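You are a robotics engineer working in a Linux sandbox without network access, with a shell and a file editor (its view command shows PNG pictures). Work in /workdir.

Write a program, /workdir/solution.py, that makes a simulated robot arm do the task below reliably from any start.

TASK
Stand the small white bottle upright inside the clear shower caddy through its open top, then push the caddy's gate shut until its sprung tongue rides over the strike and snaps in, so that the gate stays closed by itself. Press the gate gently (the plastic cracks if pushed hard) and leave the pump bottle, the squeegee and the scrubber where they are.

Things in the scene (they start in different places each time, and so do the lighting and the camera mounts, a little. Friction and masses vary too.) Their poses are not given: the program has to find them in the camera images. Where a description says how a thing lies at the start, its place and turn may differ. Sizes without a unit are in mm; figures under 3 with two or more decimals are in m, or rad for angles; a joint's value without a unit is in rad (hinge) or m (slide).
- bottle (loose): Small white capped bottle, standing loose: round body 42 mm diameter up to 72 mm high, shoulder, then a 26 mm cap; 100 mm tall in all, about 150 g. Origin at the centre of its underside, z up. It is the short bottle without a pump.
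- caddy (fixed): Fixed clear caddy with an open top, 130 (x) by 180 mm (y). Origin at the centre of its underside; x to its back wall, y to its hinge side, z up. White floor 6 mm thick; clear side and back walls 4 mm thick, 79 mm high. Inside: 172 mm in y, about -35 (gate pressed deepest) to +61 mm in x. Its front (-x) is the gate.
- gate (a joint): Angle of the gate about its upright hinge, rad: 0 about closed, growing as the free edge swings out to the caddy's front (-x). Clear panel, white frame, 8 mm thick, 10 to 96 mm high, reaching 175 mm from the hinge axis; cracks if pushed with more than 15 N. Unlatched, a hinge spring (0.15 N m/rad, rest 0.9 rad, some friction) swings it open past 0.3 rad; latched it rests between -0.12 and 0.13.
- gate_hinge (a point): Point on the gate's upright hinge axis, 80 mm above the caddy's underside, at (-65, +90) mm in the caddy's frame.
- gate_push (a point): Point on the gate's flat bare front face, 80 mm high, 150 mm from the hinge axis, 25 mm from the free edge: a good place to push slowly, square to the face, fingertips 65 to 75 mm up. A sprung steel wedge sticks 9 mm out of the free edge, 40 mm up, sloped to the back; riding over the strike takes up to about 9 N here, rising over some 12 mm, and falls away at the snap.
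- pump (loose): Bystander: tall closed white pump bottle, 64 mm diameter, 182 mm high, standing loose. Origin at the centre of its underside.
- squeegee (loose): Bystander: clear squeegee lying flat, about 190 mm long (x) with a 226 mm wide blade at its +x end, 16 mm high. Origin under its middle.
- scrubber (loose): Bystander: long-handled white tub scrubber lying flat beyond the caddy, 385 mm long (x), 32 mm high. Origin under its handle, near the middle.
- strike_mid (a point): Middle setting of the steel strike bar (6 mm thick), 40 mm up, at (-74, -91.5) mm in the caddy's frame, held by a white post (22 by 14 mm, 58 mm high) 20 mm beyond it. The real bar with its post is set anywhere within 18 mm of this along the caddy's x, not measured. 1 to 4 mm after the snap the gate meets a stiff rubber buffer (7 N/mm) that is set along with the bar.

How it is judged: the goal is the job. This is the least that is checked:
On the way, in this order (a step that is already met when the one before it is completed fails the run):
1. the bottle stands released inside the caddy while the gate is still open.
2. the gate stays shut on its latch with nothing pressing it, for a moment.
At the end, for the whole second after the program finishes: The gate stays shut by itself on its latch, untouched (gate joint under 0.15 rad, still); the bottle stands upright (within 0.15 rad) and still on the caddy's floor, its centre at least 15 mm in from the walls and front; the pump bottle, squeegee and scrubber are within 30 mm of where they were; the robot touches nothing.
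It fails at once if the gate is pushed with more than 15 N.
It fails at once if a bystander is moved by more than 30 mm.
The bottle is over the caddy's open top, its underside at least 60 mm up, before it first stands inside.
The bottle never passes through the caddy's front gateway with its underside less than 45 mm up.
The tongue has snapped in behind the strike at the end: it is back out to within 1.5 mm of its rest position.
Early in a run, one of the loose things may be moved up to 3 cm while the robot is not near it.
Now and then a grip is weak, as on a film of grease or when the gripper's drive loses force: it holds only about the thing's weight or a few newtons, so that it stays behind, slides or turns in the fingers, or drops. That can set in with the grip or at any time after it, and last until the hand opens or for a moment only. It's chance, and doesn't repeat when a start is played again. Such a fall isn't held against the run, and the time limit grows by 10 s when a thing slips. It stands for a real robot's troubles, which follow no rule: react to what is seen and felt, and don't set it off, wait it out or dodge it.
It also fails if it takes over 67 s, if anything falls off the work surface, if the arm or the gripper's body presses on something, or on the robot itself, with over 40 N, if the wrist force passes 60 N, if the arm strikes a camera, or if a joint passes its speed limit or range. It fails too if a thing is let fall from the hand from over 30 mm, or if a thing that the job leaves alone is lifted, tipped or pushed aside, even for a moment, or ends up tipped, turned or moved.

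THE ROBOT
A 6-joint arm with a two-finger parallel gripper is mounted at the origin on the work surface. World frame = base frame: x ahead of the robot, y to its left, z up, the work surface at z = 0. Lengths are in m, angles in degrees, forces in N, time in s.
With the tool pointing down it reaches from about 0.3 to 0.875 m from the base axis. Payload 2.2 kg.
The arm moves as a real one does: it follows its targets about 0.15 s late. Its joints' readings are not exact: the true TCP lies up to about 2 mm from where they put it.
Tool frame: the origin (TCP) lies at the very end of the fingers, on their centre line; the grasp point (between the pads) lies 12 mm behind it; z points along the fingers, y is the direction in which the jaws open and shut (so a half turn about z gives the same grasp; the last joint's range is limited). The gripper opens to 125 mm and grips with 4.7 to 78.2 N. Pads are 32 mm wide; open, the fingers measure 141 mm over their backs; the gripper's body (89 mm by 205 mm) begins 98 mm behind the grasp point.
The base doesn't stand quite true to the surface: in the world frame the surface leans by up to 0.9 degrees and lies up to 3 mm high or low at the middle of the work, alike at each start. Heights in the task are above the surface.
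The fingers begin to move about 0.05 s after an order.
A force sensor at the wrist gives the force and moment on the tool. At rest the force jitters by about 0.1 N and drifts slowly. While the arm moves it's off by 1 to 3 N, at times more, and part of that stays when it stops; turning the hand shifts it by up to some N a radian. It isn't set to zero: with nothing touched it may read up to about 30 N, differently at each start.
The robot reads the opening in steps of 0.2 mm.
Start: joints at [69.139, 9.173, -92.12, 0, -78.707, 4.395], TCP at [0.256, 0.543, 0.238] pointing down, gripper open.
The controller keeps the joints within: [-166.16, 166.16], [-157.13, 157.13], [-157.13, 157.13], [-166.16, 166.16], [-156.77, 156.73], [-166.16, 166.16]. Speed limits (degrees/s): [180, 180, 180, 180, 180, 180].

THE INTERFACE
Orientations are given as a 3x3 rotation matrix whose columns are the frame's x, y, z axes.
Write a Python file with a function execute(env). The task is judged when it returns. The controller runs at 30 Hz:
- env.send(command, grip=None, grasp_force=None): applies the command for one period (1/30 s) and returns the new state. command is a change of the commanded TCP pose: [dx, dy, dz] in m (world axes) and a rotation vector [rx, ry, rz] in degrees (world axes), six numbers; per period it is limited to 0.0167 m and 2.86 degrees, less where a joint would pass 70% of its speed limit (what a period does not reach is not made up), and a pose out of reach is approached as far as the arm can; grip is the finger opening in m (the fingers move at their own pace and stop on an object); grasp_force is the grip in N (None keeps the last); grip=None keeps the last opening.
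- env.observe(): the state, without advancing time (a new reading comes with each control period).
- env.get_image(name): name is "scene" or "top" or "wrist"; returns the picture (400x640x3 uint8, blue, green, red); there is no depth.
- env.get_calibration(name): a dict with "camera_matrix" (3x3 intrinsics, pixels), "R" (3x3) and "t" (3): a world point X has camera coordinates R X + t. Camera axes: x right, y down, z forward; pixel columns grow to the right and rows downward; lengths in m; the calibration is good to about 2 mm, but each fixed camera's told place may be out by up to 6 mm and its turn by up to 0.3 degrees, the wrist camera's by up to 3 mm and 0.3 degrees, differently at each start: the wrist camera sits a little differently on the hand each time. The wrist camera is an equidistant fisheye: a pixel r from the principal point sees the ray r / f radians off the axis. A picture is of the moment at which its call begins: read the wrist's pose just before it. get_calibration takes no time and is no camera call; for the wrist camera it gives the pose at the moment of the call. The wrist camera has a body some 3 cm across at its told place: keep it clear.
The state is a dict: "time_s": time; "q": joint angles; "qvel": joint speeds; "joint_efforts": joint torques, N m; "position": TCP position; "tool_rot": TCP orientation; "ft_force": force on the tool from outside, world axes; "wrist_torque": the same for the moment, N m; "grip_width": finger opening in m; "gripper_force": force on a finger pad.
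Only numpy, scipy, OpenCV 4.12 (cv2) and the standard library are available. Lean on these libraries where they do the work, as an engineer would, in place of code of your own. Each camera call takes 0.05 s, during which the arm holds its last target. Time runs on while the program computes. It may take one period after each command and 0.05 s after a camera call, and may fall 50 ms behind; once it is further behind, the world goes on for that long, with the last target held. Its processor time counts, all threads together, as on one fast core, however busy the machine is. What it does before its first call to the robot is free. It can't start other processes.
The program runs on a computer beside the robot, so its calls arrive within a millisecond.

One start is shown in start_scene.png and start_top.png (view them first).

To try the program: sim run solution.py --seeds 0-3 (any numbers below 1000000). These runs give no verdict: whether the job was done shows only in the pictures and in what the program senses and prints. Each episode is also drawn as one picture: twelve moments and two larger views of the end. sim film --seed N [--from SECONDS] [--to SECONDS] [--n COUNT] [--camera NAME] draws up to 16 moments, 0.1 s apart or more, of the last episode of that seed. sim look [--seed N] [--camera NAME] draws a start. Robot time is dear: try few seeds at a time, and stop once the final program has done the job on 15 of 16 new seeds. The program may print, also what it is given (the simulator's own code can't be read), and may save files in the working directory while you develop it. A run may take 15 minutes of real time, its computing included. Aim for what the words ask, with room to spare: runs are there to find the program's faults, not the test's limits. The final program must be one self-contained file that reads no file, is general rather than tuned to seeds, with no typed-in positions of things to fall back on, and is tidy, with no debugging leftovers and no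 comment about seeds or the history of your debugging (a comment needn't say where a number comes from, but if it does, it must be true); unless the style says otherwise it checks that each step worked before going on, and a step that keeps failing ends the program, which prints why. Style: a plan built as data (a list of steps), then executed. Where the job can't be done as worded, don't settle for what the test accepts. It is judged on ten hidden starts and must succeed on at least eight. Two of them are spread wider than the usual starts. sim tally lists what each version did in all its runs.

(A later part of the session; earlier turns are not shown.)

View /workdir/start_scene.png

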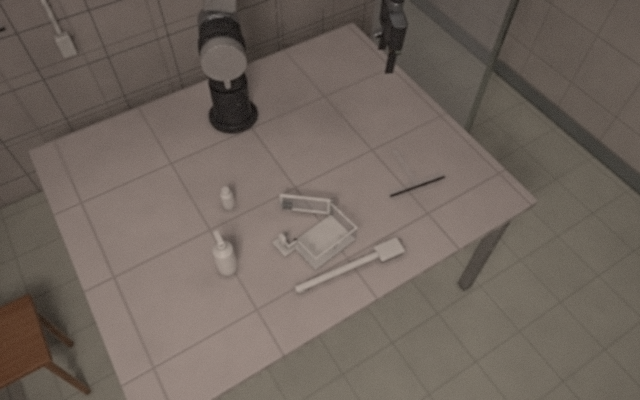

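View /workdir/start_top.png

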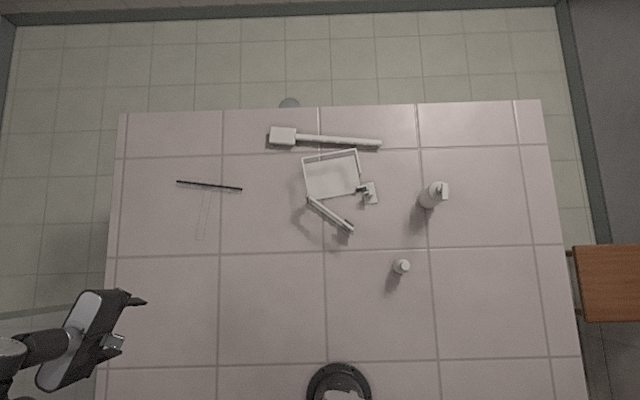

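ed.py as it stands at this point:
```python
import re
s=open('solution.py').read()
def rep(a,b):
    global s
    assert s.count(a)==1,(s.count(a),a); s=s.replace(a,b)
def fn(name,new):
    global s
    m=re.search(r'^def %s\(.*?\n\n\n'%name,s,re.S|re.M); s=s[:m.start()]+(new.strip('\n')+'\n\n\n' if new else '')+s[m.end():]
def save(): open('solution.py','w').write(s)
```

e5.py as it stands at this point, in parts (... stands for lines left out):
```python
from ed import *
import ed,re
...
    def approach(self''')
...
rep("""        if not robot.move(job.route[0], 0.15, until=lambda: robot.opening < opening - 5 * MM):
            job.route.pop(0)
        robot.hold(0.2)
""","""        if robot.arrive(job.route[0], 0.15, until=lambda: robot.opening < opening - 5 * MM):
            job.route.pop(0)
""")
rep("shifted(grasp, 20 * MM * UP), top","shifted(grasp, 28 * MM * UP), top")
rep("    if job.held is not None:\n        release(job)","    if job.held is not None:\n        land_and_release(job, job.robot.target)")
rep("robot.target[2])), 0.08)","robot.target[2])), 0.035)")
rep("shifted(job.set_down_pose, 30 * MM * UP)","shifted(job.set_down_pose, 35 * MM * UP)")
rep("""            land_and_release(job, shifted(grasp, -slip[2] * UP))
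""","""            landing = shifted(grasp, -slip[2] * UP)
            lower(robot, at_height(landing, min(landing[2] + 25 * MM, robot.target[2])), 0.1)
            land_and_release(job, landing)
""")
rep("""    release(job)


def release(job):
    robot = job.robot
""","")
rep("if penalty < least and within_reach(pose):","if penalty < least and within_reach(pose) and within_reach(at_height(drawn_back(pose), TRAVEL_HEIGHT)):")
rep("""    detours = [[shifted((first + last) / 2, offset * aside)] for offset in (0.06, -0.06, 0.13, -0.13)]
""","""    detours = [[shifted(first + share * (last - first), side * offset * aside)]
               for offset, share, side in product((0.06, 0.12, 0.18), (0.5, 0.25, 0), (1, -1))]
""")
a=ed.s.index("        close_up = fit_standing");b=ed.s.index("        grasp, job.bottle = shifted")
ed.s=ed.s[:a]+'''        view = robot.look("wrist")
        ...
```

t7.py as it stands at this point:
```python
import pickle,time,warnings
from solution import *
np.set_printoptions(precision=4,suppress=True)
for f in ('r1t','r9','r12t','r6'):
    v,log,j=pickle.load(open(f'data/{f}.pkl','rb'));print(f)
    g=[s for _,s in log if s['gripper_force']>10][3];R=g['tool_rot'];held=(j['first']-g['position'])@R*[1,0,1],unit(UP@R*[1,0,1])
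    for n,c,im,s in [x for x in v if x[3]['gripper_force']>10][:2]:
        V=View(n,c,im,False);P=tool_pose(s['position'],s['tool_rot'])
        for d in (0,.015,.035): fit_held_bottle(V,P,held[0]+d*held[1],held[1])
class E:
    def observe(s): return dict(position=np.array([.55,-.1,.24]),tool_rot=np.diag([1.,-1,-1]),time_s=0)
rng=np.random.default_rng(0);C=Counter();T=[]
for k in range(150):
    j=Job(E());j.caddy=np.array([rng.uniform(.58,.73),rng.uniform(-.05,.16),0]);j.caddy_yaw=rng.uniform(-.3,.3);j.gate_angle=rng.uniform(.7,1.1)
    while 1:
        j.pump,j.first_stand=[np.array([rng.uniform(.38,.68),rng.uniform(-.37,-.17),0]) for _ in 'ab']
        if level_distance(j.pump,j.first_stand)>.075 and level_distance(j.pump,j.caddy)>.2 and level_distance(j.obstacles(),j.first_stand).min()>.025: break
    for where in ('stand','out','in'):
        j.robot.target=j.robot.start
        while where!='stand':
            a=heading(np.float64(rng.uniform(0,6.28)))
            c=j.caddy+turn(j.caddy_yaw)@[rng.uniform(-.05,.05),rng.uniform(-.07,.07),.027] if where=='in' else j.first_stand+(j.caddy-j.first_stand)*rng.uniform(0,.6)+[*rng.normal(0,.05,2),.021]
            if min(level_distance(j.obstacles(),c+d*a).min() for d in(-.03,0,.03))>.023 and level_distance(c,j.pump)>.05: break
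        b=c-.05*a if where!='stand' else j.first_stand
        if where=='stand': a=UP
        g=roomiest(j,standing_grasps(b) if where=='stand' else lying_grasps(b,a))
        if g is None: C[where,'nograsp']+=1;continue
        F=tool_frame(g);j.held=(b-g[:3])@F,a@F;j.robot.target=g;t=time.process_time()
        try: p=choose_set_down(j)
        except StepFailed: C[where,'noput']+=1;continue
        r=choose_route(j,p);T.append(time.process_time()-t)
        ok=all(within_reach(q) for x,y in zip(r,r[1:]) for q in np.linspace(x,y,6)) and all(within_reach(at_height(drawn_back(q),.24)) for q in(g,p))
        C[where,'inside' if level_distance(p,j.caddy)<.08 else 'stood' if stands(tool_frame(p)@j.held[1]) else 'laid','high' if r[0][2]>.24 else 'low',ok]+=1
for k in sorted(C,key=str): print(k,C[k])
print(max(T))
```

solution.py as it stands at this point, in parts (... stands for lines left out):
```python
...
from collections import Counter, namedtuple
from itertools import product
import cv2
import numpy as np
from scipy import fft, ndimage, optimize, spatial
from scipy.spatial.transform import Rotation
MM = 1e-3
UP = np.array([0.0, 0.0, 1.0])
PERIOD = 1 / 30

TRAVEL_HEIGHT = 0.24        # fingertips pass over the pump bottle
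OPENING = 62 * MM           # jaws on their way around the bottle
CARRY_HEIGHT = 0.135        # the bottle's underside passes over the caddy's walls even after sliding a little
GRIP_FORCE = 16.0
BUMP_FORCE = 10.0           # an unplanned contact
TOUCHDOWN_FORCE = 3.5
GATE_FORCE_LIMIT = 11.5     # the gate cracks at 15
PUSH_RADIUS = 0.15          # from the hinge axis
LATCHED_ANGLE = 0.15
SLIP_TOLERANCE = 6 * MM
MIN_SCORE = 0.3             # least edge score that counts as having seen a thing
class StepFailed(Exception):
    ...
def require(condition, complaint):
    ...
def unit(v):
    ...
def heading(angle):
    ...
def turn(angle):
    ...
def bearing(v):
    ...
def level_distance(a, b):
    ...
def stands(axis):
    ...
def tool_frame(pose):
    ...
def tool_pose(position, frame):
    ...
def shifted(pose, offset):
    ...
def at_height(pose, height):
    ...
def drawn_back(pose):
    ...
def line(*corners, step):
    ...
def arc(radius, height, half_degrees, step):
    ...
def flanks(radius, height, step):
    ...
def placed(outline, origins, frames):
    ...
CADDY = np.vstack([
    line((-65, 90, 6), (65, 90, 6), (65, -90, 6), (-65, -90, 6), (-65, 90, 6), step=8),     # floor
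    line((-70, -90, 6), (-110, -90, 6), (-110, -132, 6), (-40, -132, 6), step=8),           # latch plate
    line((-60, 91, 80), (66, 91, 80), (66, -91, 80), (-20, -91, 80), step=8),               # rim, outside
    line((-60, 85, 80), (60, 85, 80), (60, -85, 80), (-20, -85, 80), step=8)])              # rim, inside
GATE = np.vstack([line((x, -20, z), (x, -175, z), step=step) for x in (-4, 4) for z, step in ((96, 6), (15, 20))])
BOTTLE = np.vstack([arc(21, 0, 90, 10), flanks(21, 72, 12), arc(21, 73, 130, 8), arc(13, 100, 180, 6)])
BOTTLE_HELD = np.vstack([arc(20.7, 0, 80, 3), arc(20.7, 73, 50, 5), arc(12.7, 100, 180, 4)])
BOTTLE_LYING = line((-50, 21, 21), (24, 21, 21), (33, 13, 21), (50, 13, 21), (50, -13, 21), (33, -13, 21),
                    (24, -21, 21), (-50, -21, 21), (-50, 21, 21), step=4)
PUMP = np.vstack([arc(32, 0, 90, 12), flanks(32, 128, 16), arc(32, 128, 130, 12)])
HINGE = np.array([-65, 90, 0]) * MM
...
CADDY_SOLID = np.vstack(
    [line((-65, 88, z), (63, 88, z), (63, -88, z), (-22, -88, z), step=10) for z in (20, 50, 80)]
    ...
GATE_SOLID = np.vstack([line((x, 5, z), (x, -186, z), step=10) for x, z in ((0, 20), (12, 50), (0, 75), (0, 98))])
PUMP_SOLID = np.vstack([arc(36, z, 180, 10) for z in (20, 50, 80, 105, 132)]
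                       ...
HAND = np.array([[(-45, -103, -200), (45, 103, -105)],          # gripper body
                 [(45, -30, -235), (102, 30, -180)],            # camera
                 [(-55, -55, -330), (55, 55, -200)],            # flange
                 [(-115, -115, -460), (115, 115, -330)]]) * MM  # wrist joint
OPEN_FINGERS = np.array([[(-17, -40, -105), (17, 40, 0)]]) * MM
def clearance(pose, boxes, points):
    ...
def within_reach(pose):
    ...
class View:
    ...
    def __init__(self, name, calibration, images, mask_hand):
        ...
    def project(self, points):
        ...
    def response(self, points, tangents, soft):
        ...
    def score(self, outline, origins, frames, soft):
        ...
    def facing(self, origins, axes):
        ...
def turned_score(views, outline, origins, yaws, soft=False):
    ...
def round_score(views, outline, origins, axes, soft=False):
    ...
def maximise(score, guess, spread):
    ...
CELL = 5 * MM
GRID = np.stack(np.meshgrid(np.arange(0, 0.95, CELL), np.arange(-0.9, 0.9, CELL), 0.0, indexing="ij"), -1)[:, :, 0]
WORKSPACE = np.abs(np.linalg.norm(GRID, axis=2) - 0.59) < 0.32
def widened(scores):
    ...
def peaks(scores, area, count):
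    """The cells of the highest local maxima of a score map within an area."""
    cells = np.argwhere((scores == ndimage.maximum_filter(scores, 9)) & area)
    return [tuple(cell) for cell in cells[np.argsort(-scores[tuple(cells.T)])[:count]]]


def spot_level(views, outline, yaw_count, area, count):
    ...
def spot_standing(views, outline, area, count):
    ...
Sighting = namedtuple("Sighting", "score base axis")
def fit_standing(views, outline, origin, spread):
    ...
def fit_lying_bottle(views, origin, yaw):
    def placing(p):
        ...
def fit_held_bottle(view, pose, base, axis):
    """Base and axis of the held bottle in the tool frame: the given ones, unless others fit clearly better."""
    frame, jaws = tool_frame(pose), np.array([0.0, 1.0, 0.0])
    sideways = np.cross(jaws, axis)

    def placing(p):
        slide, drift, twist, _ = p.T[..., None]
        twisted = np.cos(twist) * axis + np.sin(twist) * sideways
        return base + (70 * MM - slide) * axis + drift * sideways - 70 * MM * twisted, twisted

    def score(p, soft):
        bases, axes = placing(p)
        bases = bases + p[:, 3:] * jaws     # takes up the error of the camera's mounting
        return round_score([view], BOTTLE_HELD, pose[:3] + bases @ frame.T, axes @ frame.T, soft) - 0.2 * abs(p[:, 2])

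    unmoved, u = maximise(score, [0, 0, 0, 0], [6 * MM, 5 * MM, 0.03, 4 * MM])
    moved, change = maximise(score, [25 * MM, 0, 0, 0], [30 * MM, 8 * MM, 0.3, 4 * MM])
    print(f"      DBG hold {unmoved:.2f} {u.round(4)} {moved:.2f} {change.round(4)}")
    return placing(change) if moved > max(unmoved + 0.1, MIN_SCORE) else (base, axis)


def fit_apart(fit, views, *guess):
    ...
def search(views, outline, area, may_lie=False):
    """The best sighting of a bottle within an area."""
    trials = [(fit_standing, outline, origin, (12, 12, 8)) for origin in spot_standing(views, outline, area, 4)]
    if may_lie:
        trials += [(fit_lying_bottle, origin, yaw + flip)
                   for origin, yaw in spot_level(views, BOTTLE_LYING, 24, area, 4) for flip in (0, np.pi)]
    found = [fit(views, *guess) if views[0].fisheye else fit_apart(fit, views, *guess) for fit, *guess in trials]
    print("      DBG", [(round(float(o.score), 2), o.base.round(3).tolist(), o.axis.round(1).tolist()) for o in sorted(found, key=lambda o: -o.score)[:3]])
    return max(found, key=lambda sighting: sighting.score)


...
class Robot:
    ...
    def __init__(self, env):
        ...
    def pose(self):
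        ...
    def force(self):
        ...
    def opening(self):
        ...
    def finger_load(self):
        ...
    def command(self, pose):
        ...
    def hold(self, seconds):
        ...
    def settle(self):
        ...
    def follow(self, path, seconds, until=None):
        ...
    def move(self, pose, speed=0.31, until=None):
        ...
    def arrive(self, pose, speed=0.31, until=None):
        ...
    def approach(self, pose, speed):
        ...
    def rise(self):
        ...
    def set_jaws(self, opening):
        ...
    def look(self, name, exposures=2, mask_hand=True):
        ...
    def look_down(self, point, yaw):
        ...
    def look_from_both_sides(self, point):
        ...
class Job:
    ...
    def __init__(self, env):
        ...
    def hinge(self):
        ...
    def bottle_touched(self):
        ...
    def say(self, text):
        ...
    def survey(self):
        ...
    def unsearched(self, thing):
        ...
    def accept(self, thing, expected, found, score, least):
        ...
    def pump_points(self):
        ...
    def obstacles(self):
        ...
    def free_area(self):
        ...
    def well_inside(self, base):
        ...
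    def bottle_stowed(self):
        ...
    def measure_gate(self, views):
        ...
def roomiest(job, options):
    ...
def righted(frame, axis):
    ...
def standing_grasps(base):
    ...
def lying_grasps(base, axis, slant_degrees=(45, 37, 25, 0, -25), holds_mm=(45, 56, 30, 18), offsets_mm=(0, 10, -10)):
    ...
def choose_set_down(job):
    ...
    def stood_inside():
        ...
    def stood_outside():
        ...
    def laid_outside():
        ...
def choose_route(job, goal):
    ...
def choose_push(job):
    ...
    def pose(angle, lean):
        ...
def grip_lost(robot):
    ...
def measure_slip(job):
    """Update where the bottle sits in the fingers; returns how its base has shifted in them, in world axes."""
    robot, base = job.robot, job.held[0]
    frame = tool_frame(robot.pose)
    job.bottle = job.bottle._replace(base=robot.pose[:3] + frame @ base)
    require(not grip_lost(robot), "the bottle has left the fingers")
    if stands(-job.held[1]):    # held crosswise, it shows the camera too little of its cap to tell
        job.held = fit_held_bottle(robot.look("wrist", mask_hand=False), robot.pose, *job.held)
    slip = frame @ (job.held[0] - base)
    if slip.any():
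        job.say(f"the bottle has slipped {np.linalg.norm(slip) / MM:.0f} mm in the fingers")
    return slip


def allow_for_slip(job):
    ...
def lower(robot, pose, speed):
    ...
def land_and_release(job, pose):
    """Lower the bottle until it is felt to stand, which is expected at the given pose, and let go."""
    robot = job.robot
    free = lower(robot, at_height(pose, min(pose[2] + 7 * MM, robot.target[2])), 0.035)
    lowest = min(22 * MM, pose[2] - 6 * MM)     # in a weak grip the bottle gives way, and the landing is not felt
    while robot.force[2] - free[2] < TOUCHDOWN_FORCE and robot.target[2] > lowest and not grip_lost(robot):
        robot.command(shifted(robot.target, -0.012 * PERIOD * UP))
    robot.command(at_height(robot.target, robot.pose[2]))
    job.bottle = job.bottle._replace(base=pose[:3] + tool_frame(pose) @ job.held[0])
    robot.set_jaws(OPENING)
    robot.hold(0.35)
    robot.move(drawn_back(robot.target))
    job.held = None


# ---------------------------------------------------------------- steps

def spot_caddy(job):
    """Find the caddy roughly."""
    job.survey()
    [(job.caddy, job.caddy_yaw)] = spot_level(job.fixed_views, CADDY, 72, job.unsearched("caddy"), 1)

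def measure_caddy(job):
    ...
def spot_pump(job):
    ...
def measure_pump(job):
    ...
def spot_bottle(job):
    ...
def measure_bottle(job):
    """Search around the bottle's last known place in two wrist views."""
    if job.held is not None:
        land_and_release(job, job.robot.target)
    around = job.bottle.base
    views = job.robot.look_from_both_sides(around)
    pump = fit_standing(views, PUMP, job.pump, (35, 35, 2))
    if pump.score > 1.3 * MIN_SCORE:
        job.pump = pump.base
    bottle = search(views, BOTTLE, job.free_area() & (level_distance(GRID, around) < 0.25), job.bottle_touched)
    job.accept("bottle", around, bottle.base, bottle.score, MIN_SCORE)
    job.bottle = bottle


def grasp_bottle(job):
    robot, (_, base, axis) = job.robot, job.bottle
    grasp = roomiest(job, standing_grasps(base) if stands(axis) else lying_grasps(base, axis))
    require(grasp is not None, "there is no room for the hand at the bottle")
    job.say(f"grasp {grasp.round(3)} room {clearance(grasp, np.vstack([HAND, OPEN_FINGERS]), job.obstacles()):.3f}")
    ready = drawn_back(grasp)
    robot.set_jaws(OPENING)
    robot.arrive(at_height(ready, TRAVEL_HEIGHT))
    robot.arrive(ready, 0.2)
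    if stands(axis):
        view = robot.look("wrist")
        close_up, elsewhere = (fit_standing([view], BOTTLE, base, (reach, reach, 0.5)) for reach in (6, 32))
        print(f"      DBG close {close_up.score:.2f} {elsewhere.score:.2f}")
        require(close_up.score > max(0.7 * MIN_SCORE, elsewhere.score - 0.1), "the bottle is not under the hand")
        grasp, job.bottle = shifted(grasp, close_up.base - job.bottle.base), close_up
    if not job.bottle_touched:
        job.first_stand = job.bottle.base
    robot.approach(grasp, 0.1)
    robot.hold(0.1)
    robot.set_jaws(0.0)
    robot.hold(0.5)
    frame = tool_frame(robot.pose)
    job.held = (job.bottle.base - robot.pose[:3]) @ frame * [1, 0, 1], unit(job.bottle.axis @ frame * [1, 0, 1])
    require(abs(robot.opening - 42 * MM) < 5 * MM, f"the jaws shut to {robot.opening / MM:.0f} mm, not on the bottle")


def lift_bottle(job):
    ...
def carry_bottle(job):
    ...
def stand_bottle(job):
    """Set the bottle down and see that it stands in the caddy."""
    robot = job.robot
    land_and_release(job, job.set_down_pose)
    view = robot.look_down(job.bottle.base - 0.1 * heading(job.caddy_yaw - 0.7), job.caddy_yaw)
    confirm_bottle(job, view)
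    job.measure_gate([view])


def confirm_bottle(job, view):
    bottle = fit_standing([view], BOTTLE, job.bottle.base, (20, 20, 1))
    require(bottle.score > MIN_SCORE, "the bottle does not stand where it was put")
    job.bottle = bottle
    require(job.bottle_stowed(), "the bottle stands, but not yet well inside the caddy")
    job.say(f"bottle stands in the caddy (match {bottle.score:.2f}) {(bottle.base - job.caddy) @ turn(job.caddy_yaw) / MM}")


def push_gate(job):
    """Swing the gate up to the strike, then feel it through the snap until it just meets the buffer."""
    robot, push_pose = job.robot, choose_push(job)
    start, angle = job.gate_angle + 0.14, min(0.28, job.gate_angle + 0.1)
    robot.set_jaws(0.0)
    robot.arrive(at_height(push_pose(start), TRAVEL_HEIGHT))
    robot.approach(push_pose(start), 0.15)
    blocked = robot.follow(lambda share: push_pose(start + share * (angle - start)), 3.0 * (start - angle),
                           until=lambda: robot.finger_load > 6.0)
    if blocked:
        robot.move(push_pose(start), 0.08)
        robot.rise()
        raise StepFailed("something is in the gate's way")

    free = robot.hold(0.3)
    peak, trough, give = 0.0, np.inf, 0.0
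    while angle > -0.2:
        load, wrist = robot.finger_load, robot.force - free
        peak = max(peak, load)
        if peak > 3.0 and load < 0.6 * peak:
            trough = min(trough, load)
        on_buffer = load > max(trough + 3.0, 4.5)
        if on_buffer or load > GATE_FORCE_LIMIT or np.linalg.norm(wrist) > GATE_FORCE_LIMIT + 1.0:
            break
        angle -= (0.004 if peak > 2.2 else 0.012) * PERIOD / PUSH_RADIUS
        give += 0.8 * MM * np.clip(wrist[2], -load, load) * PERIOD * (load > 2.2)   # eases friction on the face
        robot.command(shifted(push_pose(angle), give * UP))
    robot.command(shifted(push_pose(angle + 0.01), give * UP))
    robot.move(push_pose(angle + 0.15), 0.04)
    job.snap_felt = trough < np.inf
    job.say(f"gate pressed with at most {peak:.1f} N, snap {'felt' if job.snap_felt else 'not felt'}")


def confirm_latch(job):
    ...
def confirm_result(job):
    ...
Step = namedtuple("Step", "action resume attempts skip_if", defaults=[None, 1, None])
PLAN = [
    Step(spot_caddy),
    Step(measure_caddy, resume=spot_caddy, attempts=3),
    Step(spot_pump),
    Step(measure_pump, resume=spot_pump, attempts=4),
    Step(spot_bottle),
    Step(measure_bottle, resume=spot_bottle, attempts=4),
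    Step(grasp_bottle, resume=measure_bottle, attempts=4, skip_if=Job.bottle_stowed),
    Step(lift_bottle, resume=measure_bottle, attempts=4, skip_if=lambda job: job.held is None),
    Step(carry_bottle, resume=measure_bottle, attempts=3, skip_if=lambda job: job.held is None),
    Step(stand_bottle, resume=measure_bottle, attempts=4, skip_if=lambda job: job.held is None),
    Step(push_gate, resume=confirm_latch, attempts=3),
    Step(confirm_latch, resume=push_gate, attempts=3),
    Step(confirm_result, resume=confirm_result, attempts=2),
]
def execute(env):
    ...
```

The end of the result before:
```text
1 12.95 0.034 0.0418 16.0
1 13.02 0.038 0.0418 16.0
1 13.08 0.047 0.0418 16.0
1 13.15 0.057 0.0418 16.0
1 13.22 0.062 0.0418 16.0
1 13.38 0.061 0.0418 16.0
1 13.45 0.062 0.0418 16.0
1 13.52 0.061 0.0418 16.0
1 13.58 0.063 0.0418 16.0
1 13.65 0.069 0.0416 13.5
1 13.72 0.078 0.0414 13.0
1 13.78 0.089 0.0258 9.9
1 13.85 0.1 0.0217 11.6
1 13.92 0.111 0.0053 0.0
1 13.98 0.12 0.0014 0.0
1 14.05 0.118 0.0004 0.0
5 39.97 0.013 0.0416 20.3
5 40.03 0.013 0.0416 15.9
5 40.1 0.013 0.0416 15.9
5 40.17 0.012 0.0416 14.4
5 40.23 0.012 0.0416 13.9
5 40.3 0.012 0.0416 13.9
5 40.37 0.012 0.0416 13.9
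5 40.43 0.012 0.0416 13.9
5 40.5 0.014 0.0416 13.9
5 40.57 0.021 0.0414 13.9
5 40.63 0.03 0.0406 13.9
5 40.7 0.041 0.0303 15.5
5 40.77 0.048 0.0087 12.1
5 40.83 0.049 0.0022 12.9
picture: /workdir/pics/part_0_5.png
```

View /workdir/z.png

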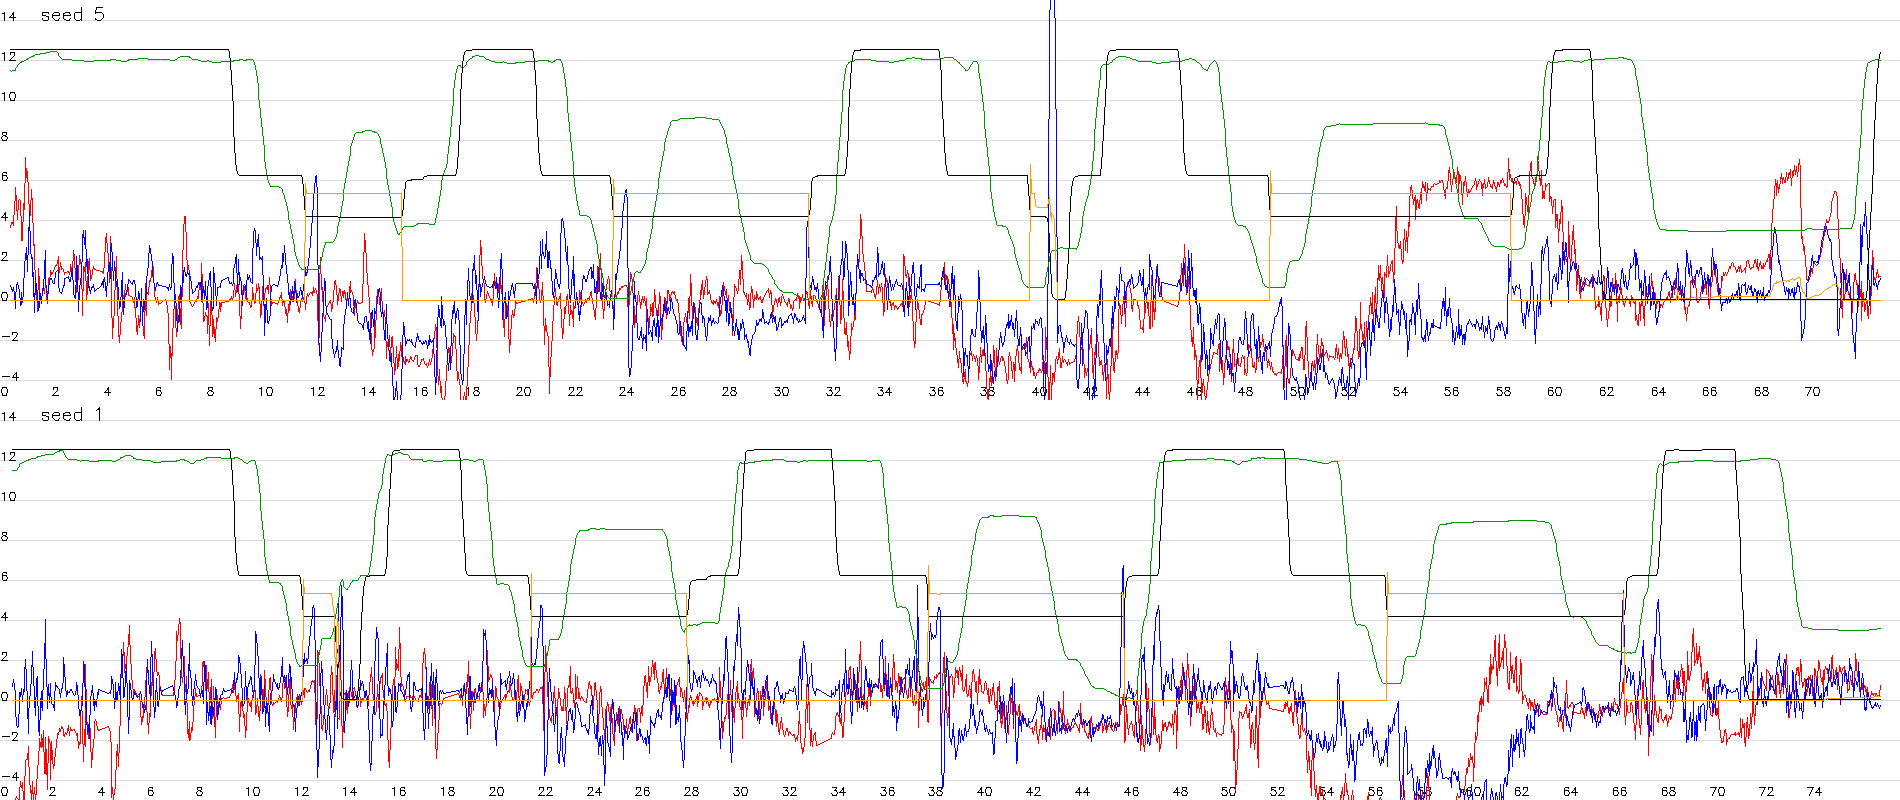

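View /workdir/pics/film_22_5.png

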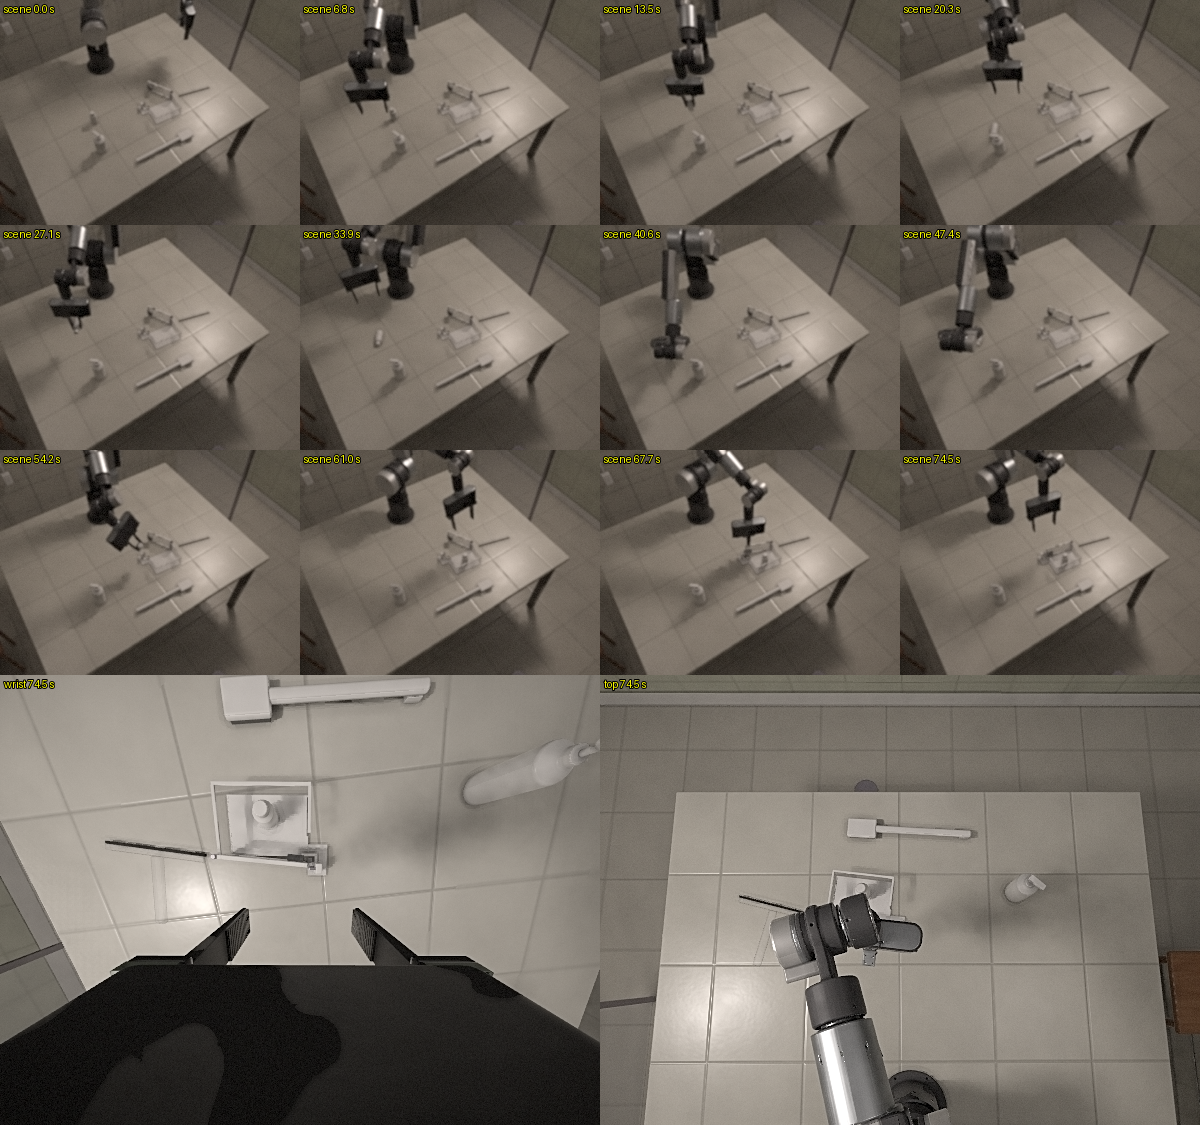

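```bash
cd /workdir; cat > e7.py <<'E'
from ed import *
import ed,re
ed.s=re.sub(r'^ *print\(f?"      DBG.*\n','',ed.s,flags=re.M)
ed.s=re.sub(r'^ *job.say\(f"grasp .*\n','',ed.s,flags=re.M)
rep("unmoved, u =","unmoved, _ =")
rep("GRIP_FORCE = 16.0","GRIP_FORCE = 12.0")
rep("    if stands(-job.held[1]):    # held crosswise, it shows the camera too little of its cap to tell\n","    if axis[2] < -0.9:      # held crosswise, it shows the camera too little of its cap to tell\n")
rep("robot, base = job.robot, job.held[0]","robot, (base, axis) = job.robot, job.held")
rep("robot.pose, *job.held)","robot.pose, base, axis)")
rep("else 0.012) * PERIOD / PUSH","else 0.015) * PERIOD / PUSH")
rep("""    if job.held is not None:
        land_and_release(job, job.robot.target)
""","""    if job.held is not None and not grip_lost(job.robot):
        land_and_release(job, job.robot.target)
    elif job.held is not None:
        release(job)
""")
rep("""    robot.set_jaws(OPENING)
    robot.hold(0.35)
""","""    release(job)


def release(job):
    robot = job.robot
    robot.set_jaws(OPENING)
    robot.hold(0.3)
""")
fn("confirm_bottle","")
rep("def release(job):",'''def confirm_bottle(job, view):
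    bottle = search([view], BOTTLE, level_distance(GRID, job.bottle.base) < 70 * MM, may_lie=True)
    require(bottle.score > MIN_SCORE, "the bottle is not where it was put")
    job.bottle = bottle
    require(job.bottle_stowed(), "the bottle does not stand well inside the caddy")
    x, y, _ = (bottle.base - job.caddy) @ turn(job.caddy_yaw) / MM
    job.say(f"bottle stands in the caddy at ({x:.0f}, {y:.0f}) mm (match {bottle.score:.2f})")


def release(job):''')
a=ed.s.index("def confirm_bottle");b=ed.s.index("def release(");c=ed.s.index("# ---------------------------------------------------------------- steps")
ed.s=ed.s[:a]+ed.s[b:c]+ed.s[a:b]+ed.s[c:]
rep("""    land_and_release(job, job.set_down_pose)
""","""    land_and_release(job, job.set_down_pose)
    require(job.well_inside(job.bottle.base), "the bottle had to be put down outside the caddy for a better grip")
""")
rep("""    cells = np.argwhere((scores == ndimage.maximum_filter(scores, 9)) & area)""","""    scores = np.where(area, scores, -np.inf)
    cells = np.argwhere((scores == ndimage.maximum_filter(scores, 9)) & area)""") if 0 else None
rep("return max(found, key=lambda sighting: sighting.score)","require(found, \"nothing like a bottle is to be seen\")\n    return max(found, key=lambda sighting: sighting.score)")
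rep('''    job.accept("bottle", around, bottle.base, bottle.score, MIN_SCORE)
''','''    job.accept("bottle", around, bottle.base, bottle.score, MIN_SCORE)
    if not stands(bottle.axis):
        job.say("the bottle lies on its side")
''')
save()
E
python3 e7.py; cat > t8.py <<'E'
import pickle
from solution import *
for f in ('r2','r3','r5','r6','r9','r12','r1t'):
    v,log,j=pickle.load(open(f'data/{f}.pkl','rb'))
    for x in [x for x in v if x[0]=='wrist'][-3:-1]:
        b=search([View(*x[:3],True)],BOTTLE,level_distance(GRID,j['caddy']+.014*heading(j['yaw']))<.07,True)
        print(f,round(b.score,2),((b.base-j['caddy'])@turn(j['yaw'])/MM).round(),b.axis.round(1))
E
python3 t8.py; awk 'length>120' solution.py; sed -n '/^# -* robot/,$p' solution.py
```

```text
r2 0.65 [15. -1.  5.] [0. 0. 1.]
r2 0.66 [16. -0.  2.] [0. 0. 1.]
r3 0.6 [19. -1. -6.] [0. 0. 1.]
r3 0.58 [17.  1. -1.] [0. 0. 1.]
r5 0.58 [18. -4. -4.] [0. 0. 1.]
r5 0.59 [19.  0. -5.] [0. 0. 1.]
r6 0.5 [15. -3.  0.] [0. 0. 1.]
r6 0.52 [12. -4.  6.] [0. 0. 1.]
r9 0.52 [11.  0.  6.] [0. 0. 1.]
r9 0.57 [11. -0.  4.] [0. 0. 1.]
r12 0.6 [16. -2. -1.] [0. 0. 1.]
r12 0.62 [16.  1. -4.] [0. 0. 1.]
r1t 0.32 [20. 28. 27.] [ 0.3 -0.9  0. ]
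r1t 0.34 [16. 27. 28.] [ 0.3 -0.9  0. ]
# ---------------------------------------------------------------- robot

class Robot:
    """Smooth, optionally guarded moves, and the sensors."""

    def __init__(self, env):
        self.env = env
        self.state = env.observe()
        self.target = self.start = self.pose

    @property
    def pose(self):
        return tool_pose(np.array(self.state["position"]), np.array(self.state["tool_rot"]))

    @property
    def force(self):
        return np.array(self.state["ft_force"])

    @property
    def opening(self):
        return self.state["grip_width"]

    @property
    def finger_load(self):
        """Force with which the shut fingers press on something; each of the two pads reports half."""
        return 2 * self.state["gripper_force"]

    def command(self, pose):
        spin = Rotation.from_matrix(tool_frame(pose) @ tool_frame(self.target).T).as_rotvec(degrees=True)
        self.state = self.env.send(np.r_[pose[:3] - self.target[:3], spin])
        self.target = pose

    def hold(self, seconds):
        """Stay still; returns the force at the end of the wait."""
        forces = []
        for _ in range(round(seconds / PERIOD)):
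            self.command(self.target)
            forces.append(self.force)
        return np.mean(forces[-3:], 0)

    def settle(self):
        """Come to rest in free air, where the true target can be read off the arm."""
        self.hold(0.3)
        self.target = self.pose

    def follow(self, path, seconds, until=None):
        """Ease along path(0..1). Stops where the arm is and returns True once until() holds."""
        for phase in np.linspace(0, 1, int(seconds / PERIOD) + 2)[1:]:
            self.command(path(phase * phase * (3 - 2 * phase)))
            if until and until():
                self.command(np.r_[self.pose[:3], self.target[3:]])
                return True
        return False

    def move(self, pose, speed=0.31, until=None):
        """A straight move at the given mean speed."""
        start, change = self.target, pose - self.target
        distance = np.linalg.norm(change[:3])
        seconds = max(distance / speed, 1.5 * np.sqrt(distance), np.linalg.norm(change[3:] * [1.2, 1.2, 1.05]))
        return self.follow(lambda share: start + share * change, seconds, until)

    def arrive(self, pose, speed=0.31, until=None):
        """Move and come to rest, making up what joint speed limits held back. Returns False if until() cut it short."""
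        for _ in range(3):
            stopped = self.move(pose, speed, until)
            self.settle()
            if stopped or np.allclose(self.target, pose, atol=np.repeat([5 * MM, 0.03], 3)):
                return not stopped
        raise StepFailed("the arm does not reach its target")

    def approach(self, pose, speed):
        """A move from rest among obstacles, which backs out if it meets one."""
        start, free = self.target, self.force
        if self.move(pose, speed, until=lambda: np.linalg.norm(self.force - free) > BUMP_FORCE):
            self.move(start, speed)
            raise StepFailed("the hand met something on its way")

    def rise(self):
        if self.target[2] < TRAVEL_HEIGHT - 20 * MM:
            self.move(at_height(self.target, TRAVEL_HEIGHT))

    def set_jaws(self, opening):
        self.state = self.env.send(np.zeros(6), grip=opening, grasp_force=GRIP_FORCE)

    def look(self, name, exposures=2, mask_hand=True):
        calibration = self.env.get_calibration(name)
        return View(name, calibration, [self.env.get_image(name) for _ in range(exposures)], mask_hand)

    def look_down(self, point, yaw):
        """A wrist view from travel height, with the camera over the point and the fingers spread out of the way."""
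        self.rise()
        self.set_jaws(0.125)
        position = point - 0.07 * heading(yaw)
        position = np.clip(np.linalg.norm(position[:2]), 0.33, 0.8) * heading(bearing(position))
        self.arrive(np.r_[position + TRAVEL_HEIGHT * UP, 0, 0, yaw])
        return self.look("wrist")

    def look_from_both_sides(self, point):
        """Two wrist views of a point, from its left and its right, the nearer first."""
        yaw = bearing(point)
        stations = [point + side * 0.1 * heading(yaw + np.pi / 2) for side in (1, -1)]
        return [self.look_down(p, yaw) for p in sorted(stations, key=lambda p: level_distance(p, self.target))]


# ---------------------------------------------------------------- what is known, and choices made from it

class Job:
    """What the steps have found out so far."""

    def __init__(self, env):
        self.robot = Robot(env)
        self.fixed_views = None
        self.caddy = self.caddy_yaw = self.gate_angle = None
        self.pump = None
        self.bottle = None          # latest Sighting, in the world
        self.first_stand = None     # where the bottle stood at first
        self.ruled_out = []         # (thing, place where it proved not to be)
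        self.held = None            # (base, axis) of the bottle in the tool frame
        self.route = self.set_down_pose = None
        self.snap_felt = False

    @property
    def hinge(self):
        return self.caddy + turn(self.caddy_yaw) @ HINGE

    @property
    def bottle_touched(self):
        return self.first_stand is not None

    def say(self, text):
        print(f"{self.robot.env.observe()['time_s']:5.1f} s  {text}")

    def survey(self):
        """Take the fixed cameras' views, with the arm where it started, out of their way."""
        robot = self.robot
        if level_distance(robot.target, robot.start) > 0.05:
            robot.rise()
            robot.move(at_height(robot.start, TRAVEL_HEIGHT))
        self.fixed_views = [robot.look(name, 3) for name in ("top", "scene")]

    def unsearched(self, thing):
        """The cells of GRID that the parked arm does not hide and where the thing has not been ruled out."""
        area = WORKSPACE & (np.abs(bearing(GRID) - bearing(self.robot.start)) > 0.5)
        for name, place in self.ruled_out:
            if name == thing:
                area &= level_distance(GRID, place) > 50 * MM
        return area

    def accept(self, thing, expected, found, score, least):
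        """Report a good enough sighting, or else rule out the place where the thing was expected."""
        if score < least:
            self.ruled_out.append((thing, expected))
            raise StepFailed(f"the {thing} is not where it seemed to be (match {score:.2f})")
        self.say(f"{thing} at {found.round(3)} (match {score:.2f})")

    def pump_points(self):
        return self.pump + PUMP_SOLID[:, :3]

    def obstacles(self):
        return np.vstack([placed(CADDY_SOLID, self.caddy, turn(self.caddy_yaw))[0], self.pump_points(),
                          placed(GATE_SOLID, self.hinge, turn(self.caddy_yaw - self.gate_angle))[0]])

    def free_area(self):
        """The cells of GRID where there is room for the bottle."""
        room = spatial.KDTree(self.obstacles()[:, :2]).query(GRID[..., :2], distance_upper_bound=20 * MM)[0]
        return WORKSPACE & (room > 12 * MM) & (level_distance(GRID, self.pump) > 48 * MM)

    def well_inside(self, base):
        """Whether a bottle standing here is in the caddy, clear of the walls and of the gate's swing."""
        x, y, _ = (base - self.caddy) @ turn(self.caddy_yaw) / MM
        return -12 < x < 43 and abs(y) < 67

    def bottle_stowed(self):
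        return stands(self.bottle.axis) and self.well_inside(self.bottle.base)

    def measure_gate(self, views):
        angles = np.arange(-0.2, 1.5, 0.004)
        scores = turned_score(views, GATE, self.hinge, self.caddy_yaw - angles)
        require(scores.max() > MIN_SCORE, "the gate cannot be made out")
        self.gate_angle = angles[scores.argmax()]
        self.say(f"gate at {self.gate_angle:.3f} rad (match {scores.max():.2f})")


def roomiest(job, options):
    """The best of (penalty, pose) options for the hand: clear of everything first, cheap second. None if none fits."""
    points, boxes = job.obstacles(), np.vstack([HAND, OPEN_FINGERS])
    options = [(penalty + 0.5 * np.linalg.norm((pose - job.robot.target)[3:]), pose) for penalty, pose in options]
    best, least = None, np.inf
    for penalty, pose in sorted(options, key=lambda option: option[0]):
        if penalty < least and within_reach(pose) and within_reach(at_height(drawn_back(pose), TRAVEL_HEIGHT)):
            room = min(clearance(p, boxes, points) for p in (pose, drawn_back(pose)))
            cost = penalty + (max(0, 24 * MM - room) / (10 * MM)) ** 2
            if room > 4 * MM and cost < least:
                best, least = pose, cost
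    return best


def righted(frame, axis):
    """The nearest tool orientation in which an axis fixed in the tool points up."""
    return Rotation.align_vectors(UP, frame @ axis)[0].as_matrix() @ frame


def standing_grasps(base):
    """Options for taking a standing bottle from above, best of all deep and straight."""
    return [(height / 30 + 4 * abs(tilt), np.r_[base + height * MM * UP, tilt * heading(yaw + np.pi / 2)[:2], yaw])
            for height, tilt, yaw in product((36, 52), (0, -0.35, 0.35), bearing(base) + np.arange(-2.4, 2.5, 0.2))]


def lying_grasps(base, axis, slant_degrees=(45, 37, 25, 0, -25), holds_mm=(45, 56, 30, 18), offsets_mm=(0, 10, -10)):
    """Options for taking a lying bottle. The more the hand slants over its cap, the easier it is to stand it up."""
    options = []
    for slant, hold, offset, side in product(np.radians(slant_degrees), holds_mm, offsets_mm, (1, -1)):
        fingers, jaws = -np.cos(slant) * UP - np.sin(slant) * axis, side * np.cross(UP, axis)
        depth = 15 * (1 - abs(np.sin(slant))) / np.cos(slant)       # keeps the pads' low corners off the surface
        tip = base + (hold * axis + depth * fingers + offset * jaws) * MM
        frame = np.column_stack([np.cross(jaws, fingers), jaws, fingers])
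        options.append((abs(hold - 45) / 10 + abs(offset) / 4 - 6 * slant, tool_pose(tip, frame)))
    return options


def choose_set_down(job):
    """A pose that stands the held bottle in the caddy or, failing that, puts it where a better grip can be had."""
    base, axis = job.held
    frame = tool_frame(job.robot.target)
    turns = turn(np.radians(np.arange(0, 360, 10)))
    points = job.obstacles()
    nearby = job.first_stand + np.vstack([0 * UP, 0.1 * heading(np.arange(8) * np.pi / 4)])
    clearings = [spot for spot in nearby
                 if level_distance(points, spot).min() > 70 * MM and 0.38 < np.linalg.norm(spot) < 0.68]

    def stood_inside():
        for y, upright in product((0, -25, 25, -45, 45), turns @ righted(frame, axis)):
            spot = job.caddy + turn(job.caddy_yaw) @ [14, y, 6] * MM
            yield abs(y) / 30, tool_pose(spot - upright @ base, upright)

    def stood_outside():
        for spot, upright in product(clearings, turns[::2] @ righted(frame, axis)):
            yield 0, tool_pose(spot - upright @ base, upright)

    def laid_outside():
        for spot, lying in product(clearings, turns[::4] @ frame):
            laid_axis = lying @ axis
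            laid_base = spot - 50 * MM * laid_axis + 21 * MM * UP
            if roomiest(job, lying_grasps(laid_base, laid_axis, [52], [45], [0])) is not None:
                yield 0, tool_pose(laid_base - lying @ base, lying)

    for options in (stood_inside, stood_outside, laid_outside):
        pose = roomiest(job, options())
        if pose is not None:
            return pose
    raise StepFailed("there is nowhere to put the bottle from this grip")


def choose_route(job, goal):
    """Poses that carry the bottle over the caddy's walls: straight, else around the pump bottle, else over it."""
    start, (base, axis) = job.robot.target, job.held
    ends = np.array([base + 21 * MM * axis, base + 79 * MM * axis])
    boxes = np.vstack([HAND, OPEN_FINGERS, [[ends.min(0) - 21 * MM, ends.max(0) + 21 * MM]]])
    points = job.obstacles()
    low = job.caddy[2] + CARRY_HEIGHT + np.linalg.norm(base)
    first, last = at_height(start, low), at_height(goal, low)
    needed = min(20 * MM, *(clearance(pose, boxes, points) - 2 * MM for pose in (first, last)))
    aside = unit(np.cross(UP, (last - first)[:3]))
    detours = [[shifted(first + share * (last - first), side * offset * aside)]
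               for offset, share, side in product((0.06, 0.12, 0.18), (0.5, 0.25, 0), (1, -1))]
    for route in ([first, *via, last] for via in [[], *detours]):
        poses = np.vstack([np.linspace(a, b, 10) for a, b in zip(route, route[1:])])
        if all(clearance(pose, boxes, points) > needed for pose in poses) and all(map(within_reach, route[1:-1])):
            return route
    return [shifted(pose, 90 * MM * UP) for pose in (first, last)]


def choose_push(job):
    """Pose of the shut fingers on the gate's push point as a function of the gate's angle.

    The hand leans towards the hinge as far as its body needs to miss the pump bottle."""
    def pose(angle, lean):
        yaw = job.caddy_yaw - angle
        tip = job.hinge + turn(yaw) @ [-20 * MM, -PUSH_RADIUS - 10 * MM * lean, 70 * MM]
        return np.r_[tip, -lean * heading(yaw)[:2], yaw]

    pump, sweep = job.pump_points(), np.linspace(-0.15, job.gate_angle + 0.15, 12)
    best = max((0, 0.2, 0.4), key=lambda lean: min(25 * MM, *(clearance(pose(a, lean), HAND, pump) for a in sweep)))
    return lambda angle: pose(angle, best)


# ---------------------------------------------------------------- handling the bottle

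def grip_lost(robot):
    return not 20 * MM < robot.opening < 50 * MM


def measure_slip(job):
    """Update where the bottle sits in the fingers; returns how its base has shifted in them, in world axes."""
    robot, (base, axis) = job.robot, job.held
    frame = tool_frame(robot.pose)
    job.bottle = job.bottle._replace(base=robot.pose[:3] + frame @ base)
    require(not grip_lost(robot), "the bottle has left the fingers")
    if axis[2] < -0.9:      # held crosswise, it shows the camera too little of its cap to tell
        job.held = fit_held_bottle(robot.look("wrist", mask_hand=False), robot.pose, base, axis)
    slip = frame @ (job.held[0] - base)
    if slip.any():
        job.say(f"the bottle has slipped {np.linalg.norm(slip) / MM:.0f} mm in the fingers")
    return slip


def allow_for_slip(job):
    """Raise the rest of the route by any slip, and correct the set-down pose to stand the bottle on the same spot."""
    frame = tool_frame(job.set_down_pose)
    spot = job.set_down_pose[:3] + frame @ job.held[0]
    slip = measure_slip(job)
    job.route = [shifted(pose, -slip[2] * UP) for pose in job.route]
    base, axis = job.held
    if stands(frame @ axis):
        frame = righted(frame, axis)
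    job.set_down_pose = tool_pose(spot - frame @ base, frame)


def lower(robot, pose, speed):
    """Bring the bottle down to a pose, or to just above wherever it lands sooner."""
    free = robot.force
    if robot.move(pose, speed, until=lambda: robot.force[2] - free[2] > 2 * TOUCHDOWN_FORCE or grip_lost(robot)):
        robot.move(shifted(robot.target, 4 * MM * UP))
    return robot.hold(0.25)


def land_and_release(job, pose):
    """Lower the bottle until it is felt to stand, which is expected at the given pose, and let go."""
    robot = job.robot
    free = lower(robot, at_height(pose, min(pose[2] + 7 * MM, robot.target[2])), 0.035)
    lowest = min(22 * MM, pose[2] - 6 * MM)     # in a weak grip the bottle gives way, and the landing is not felt
    while robot.force[2] - free[2] < TOUCHDOWN_FORCE and robot.target[2] > lowest and not grip_lost(robot):
        robot.command(shifted(robot.target, -0.012 * PERIOD * UP))
    robot.command(at_height(robot.target, robot.pose[2]))
    job.bottle = job.bottle._replace(base=pose[:3] + tool_frame(pose) @ job.held[0])
    release(job)


def release(job):
    robot = job.robot
    robot.set_jaws(OPENING)
    robot.hold(0.3)
    robot.move(drawn_back(robot.target))
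    job.held = None


def confirm_bottle(job, view):
    bottle = search([view], BOTTLE, level_distance(GRID, job.bottle.base) < 70 * MM, may_lie=True)
    require(bottle.score > MIN_SCORE, "the bottle is not where it was put")
    job.bottle = bottle
    require(job.bottle_stowed(), "the bottle does not stand well inside the caddy")
    x, y, _ = (bottle.base - job.caddy) @ turn(job.caddy_yaw) / MM
    job.say(f"bottle stands in the caddy at ({x:.0f}, {y:.0f}) mm (match {bottle.score:.2f})")


# ---------------------------------------------------------------- steps

def spot_caddy(job):
    """Find the caddy roughly."""
    job.survey()
    [(job.caddy, job.caddy_yaw)] = spot_level(job.fixed_views, CADDY, 72, job.unsearched("caddy"), 1)


def measure_caddy(job):
    """Fit the caddy and its gate in two wrist views."""
    views = job.robot.look_from_both_sides(job.caddy)
    score, best = maximise(lambda p, soft: turned_score(views, CADDY, p[:, :3], p[:, 3], soft),
                           [*job.caddy[:2], 0, job.caddy_yaw], [20 * MM, 20 * MM, 9 * MM, 0.12])
    job.accept("caddy", job.caddy, best[:3], score, 1.4 * MIN_SCORE)
    job.caddy, job.caddy_yaw = best[:3], best[3]
    job.measure_gate(views)


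def spot_pump(job):
    """Find the pump bottle roughly."""
    area = job.unsearched("pump bottle") & (level_distance(GRID, job.caddy) > 0.1)
    job.pump = search(job.fixed_views, PUMP, area).base


def measure_pump(job):
    """Fit the pump bottle, which may have been moved since it was spotted, in two wrist views."""
    pump = fit_standing(job.robot.look_from_both_sides(job.pump), PUMP, job.pump * [1, 1, 0], (42, 42, 8))
    job.accept("pump bottle", job.pump, pump.base, pump.score, MIN_SCORE)
    job.pump = pump.base


def spot_bottle(job):
    """Find the bottle roughly. Once it has been handled, the fixed cameras have to look afresh."""
    if job.bottle_touched:
        job.survey()
    job.bottle = search(job.fixed_views, BOTTLE, job.unsearched("bottle") & job.free_area(), job.bottle_touched)


def measure_bottle(job):
    """Search around the bottle's last known place in two wrist views."""
    if job.held is not None and not grip_lost(job.robot):
        land_and_release(job, job.robot.target)
    elif job.held is not None:
        release(job)
    around = job.bottle.base
    views = job.robot.look_from_both_sides(around)
    pump = fit_standing(views, PUMP, job.pump, (35, 35, 2))
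    if pump.score > 1.3 * MIN_SCORE:
        job.pump = pump.base
    bottle = search(views, BOTTLE, job.free_area() & (level_distance(GRID, around) < 0.25), job.bottle_touched)
    job.accept("bottle", around, bottle.base, bottle.score, MIN_SCORE)
    if not stands(bottle.axis):
        job.say("the bottle lies on its side")
    job.bottle = bottle


def grasp_bottle(job):
    robot, (_, base, axis) = job.robot, job.bottle
    grasp = roomiest(job, standing_grasps(base) if stands(axis) else lying_grasps(base, axis))
    require(grasp is not None, "there is no room for the hand at the bottle")
    ready = drawn_back(grasp)
    robot.set_jaws(OPENING)
    robot.arrive(at_height(ready, TRAVEL_HEIGHT))
    robot.arrive(ready, 0.2)
    if stands(axis):
        view = robot.look("wrist")
        close_up, elsewhere = (fit_standing([view], BOTTLE, base, (reach, reach, 0.5)) for reach in (6, 32))
        require(close_up.score > max(0.7 * MIN_SCORE, elsewhere.score - 0.1), "the bottle is not under the hand")
        grasp, job.bottle = shifted(grasp, close_up.base - job.bottle.base), close_up
    if not job.bottle_touched:
        job.first_stand = job.bottle.base
    robot.approach(grasp, 0.1)
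    robot.hold(0.1)
    robot.set_jaws(0.0)
    robot.hold(0.5)
    frame = tool_frame(robot.pose)
    job.held = (job.bottle.base - robot.pose[:3]) @ frame * [1, 0, 1], unit(job.bottle.axis @ frame * [1, 0, 1])
    require(abs(robot.opening - 42 * MM) < 5 * MM, f"the jaws shut to {robot.opening / MM:.0f} mm, not on the bottle")


def lift_bottle(job):
    """Lift the bottle to carrying height and see that it comes along; if it slides, put it back."""
    robot, grasp = job.robot, job.robot.target
    job.set_down_pose = choose_set_down(job)
    top, *job.route = choose_route(job, job.set_down_pose)
    for pose in (shifted(grasp, 28 * MM * UP), top):
        robot.move(pose, 0.12, until=lambda: grip_lost(robot))
        robot.hold(0.2)
        slip = measure_slip(job)
        if np.linalg.norm(slip) > SLIP_TOLERANCE:
            landing = shifted(grasp, -slip[2] * UP)
            lower(robot, at_height(landing, min(landing[2] + 25 * MM, robot.target[2])), 0.1)
            land_and_release(job, landing)
            raise StepFailed("the grip does not hold the bottle")


def carry_bottle(job):
    """Bring the bottle upright to just above the place where it is to stand, allowing for any slip on the way."""
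    robot = job.robot
    while job.route:
        opening = robot.opening
        if robot.arrive(job.route[0], 0.15, until=lambda: robot.opening < opening - 5 * MM):
            job.route.pop(0)
        allow_for_slip(job)
    lower(robot, shifted(job.set_down_pose, 35 * MM * UP), 0.1)
    allow_for_slip(job)


def stand_bottle(job):
    """Set the bottle down and see that it stands in the caddy."""
    robot = job.robot
    land_and_release(job, job.set_down_pose)
    require(job.well_inside(job.bottle.base), "the bottle had to be put down outside the caddy for a better grip")
    view = robot.look_down(job.bottle.base - 0.1 * heading(job.caddy_yaw - 0.7), job.caddy_yaw)
    confirm_bottle(job, view)
    job.measure_gate([view])


def push_gate(job):
    """Swing the gate up to the strike, then feel it through the snap until it just meets the buffer."""
    robot, push_pose = job.robot, choose_push(job)
    start, angle = job.gate_angle + 0.14, min(0.28, job.gate_angle + 0.1)
    robot.set_jaws(0.0)
    robot.arrive(at_height(push_pose(start), TRAVEL_HEIGHT))
    robot.approach(push_pose(start), 0.15)
    blocked = robot.follow(lambda share: push_pose(start + share * (angle - start)), 3.0 * (start - angle),
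                           until=lambda: robot.finger_load > 6.0)
    if blocked:
        robot.move(push_pose(start), 0.08)
        robot.rise()
        raise StepFailed("something is in the gate's way")

    free = robot.hold(0.3)
    peak, trough, give = 0.0, np.inf, 0.0
    while angle > -0.2:
        load, wrist = robot.finger_load, robot.force - free
        peak = max(peak, load)
        if peak > 3.0 and load < 0.6 * peak:
            trough = min(trough, load)
        on_buffer = load > max(trough + 3.0, 4.5)
        if on_buffer or load > GATE_FORCE_LIMIT or np.linalg.norm(wrist) > GATE_FORCE_LIMIT + 1.0:
            break
        angle -= (0.004 if peak > 2.2 else 0.015) * PERIOD / PUSH_RADIUS
        give += 0.8 * MM * np.clip(wrist[2], -load, load) * PERIOD * (load > 2.2)   # eases friction on the face
        robot.command(shifted(push_pose(angle), give * UP))
    robot.command(shifted(push_pose(angle + 0.01), give * UP))
    robot.move(push_pose(angle + 0.15), 0.04)
    job.snap_felt = trough < np.inf
    job.say(f"gate pressed with at most {peak:.1f} N, snap {'felt' if job.snap_felt else 'not felt'}")


def confirm_latch(job):
    """With the hand away, see that the gate stays shut by itself."""
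    job.measure_gate([job.robot.look_down(job.caddy - 0.1 * heading(job.caddy_yaw + 0.8), job.caddy_yaw)])
    require(job.gate_angle < LATCHED_ANGLE, "the gate has not stayed shut")
    require(job.snap_felt, "the gate looks shut, but its tongue was not felt to snap in")


def confirm_result(job):
    confirm_bottle(job, job.robot.look("wrist"))


# A step that fails sends the plan back to its `resume` step. A step is passed over if its `skip_if` holds.
Step = namedtuple("Step", "action resume attempts skip_if", defaults=[None, 1, None])
PLAN = [
    Step(spot_caddy),
    Step(measure_caddy, resume=spot_caddy, attempts=3),
    Step(spot_pump),
    Step(measure_pump, resume=spot_pump, attempts=4),
    Step(spot_bottle),
    Step(measure_bottle, resume=spot_bottle, attempts=4),
    Step(grasp_bottle, resume=measure_bottle, attempts=4, skip_if=Job.bottle_stowed),
    Step(lift_bottle, resume=measure_bottle, attempts=4, skip_if=lambda job: job.held is None),
    Step(carry_bottle, resume=measure_bottle, attempts=3, skip_if=lambda job: job.held is None),
    Step(stand_bottle, resume=measure_bottle, attempts=4, skip_if=lambda job: job.held is None),
    Step(push_gate, resume=confirm_latch, attempts=3),
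    Step(confirm_latch, resume=push_gate, attempts=3),
    Step(confirm_result, resume=confirm_result, attempts=2),
]


def execute(env):
    job, failures, index = Job(env), Counter(), 0
    while index < len(PLAN):
        step = PLAN[index]
        try:
            if not (step.skip_if and step.skip_if(job)):
                step.action(job)
            index += 1
        except StepFailed as reason:
            failures[index] += 1
            job.say(f"{step.action.__name__}: failed, {reason}")
            if failures[index] == step.attempts:
                job.say(f"giving up after {step.attempts} failures of this step")
                job.robot.rise()
                return
            index = [other.action for other in PLAN].index(step.resume)
    job.say("the bottle stands in the caddy and the gate is latched")
```

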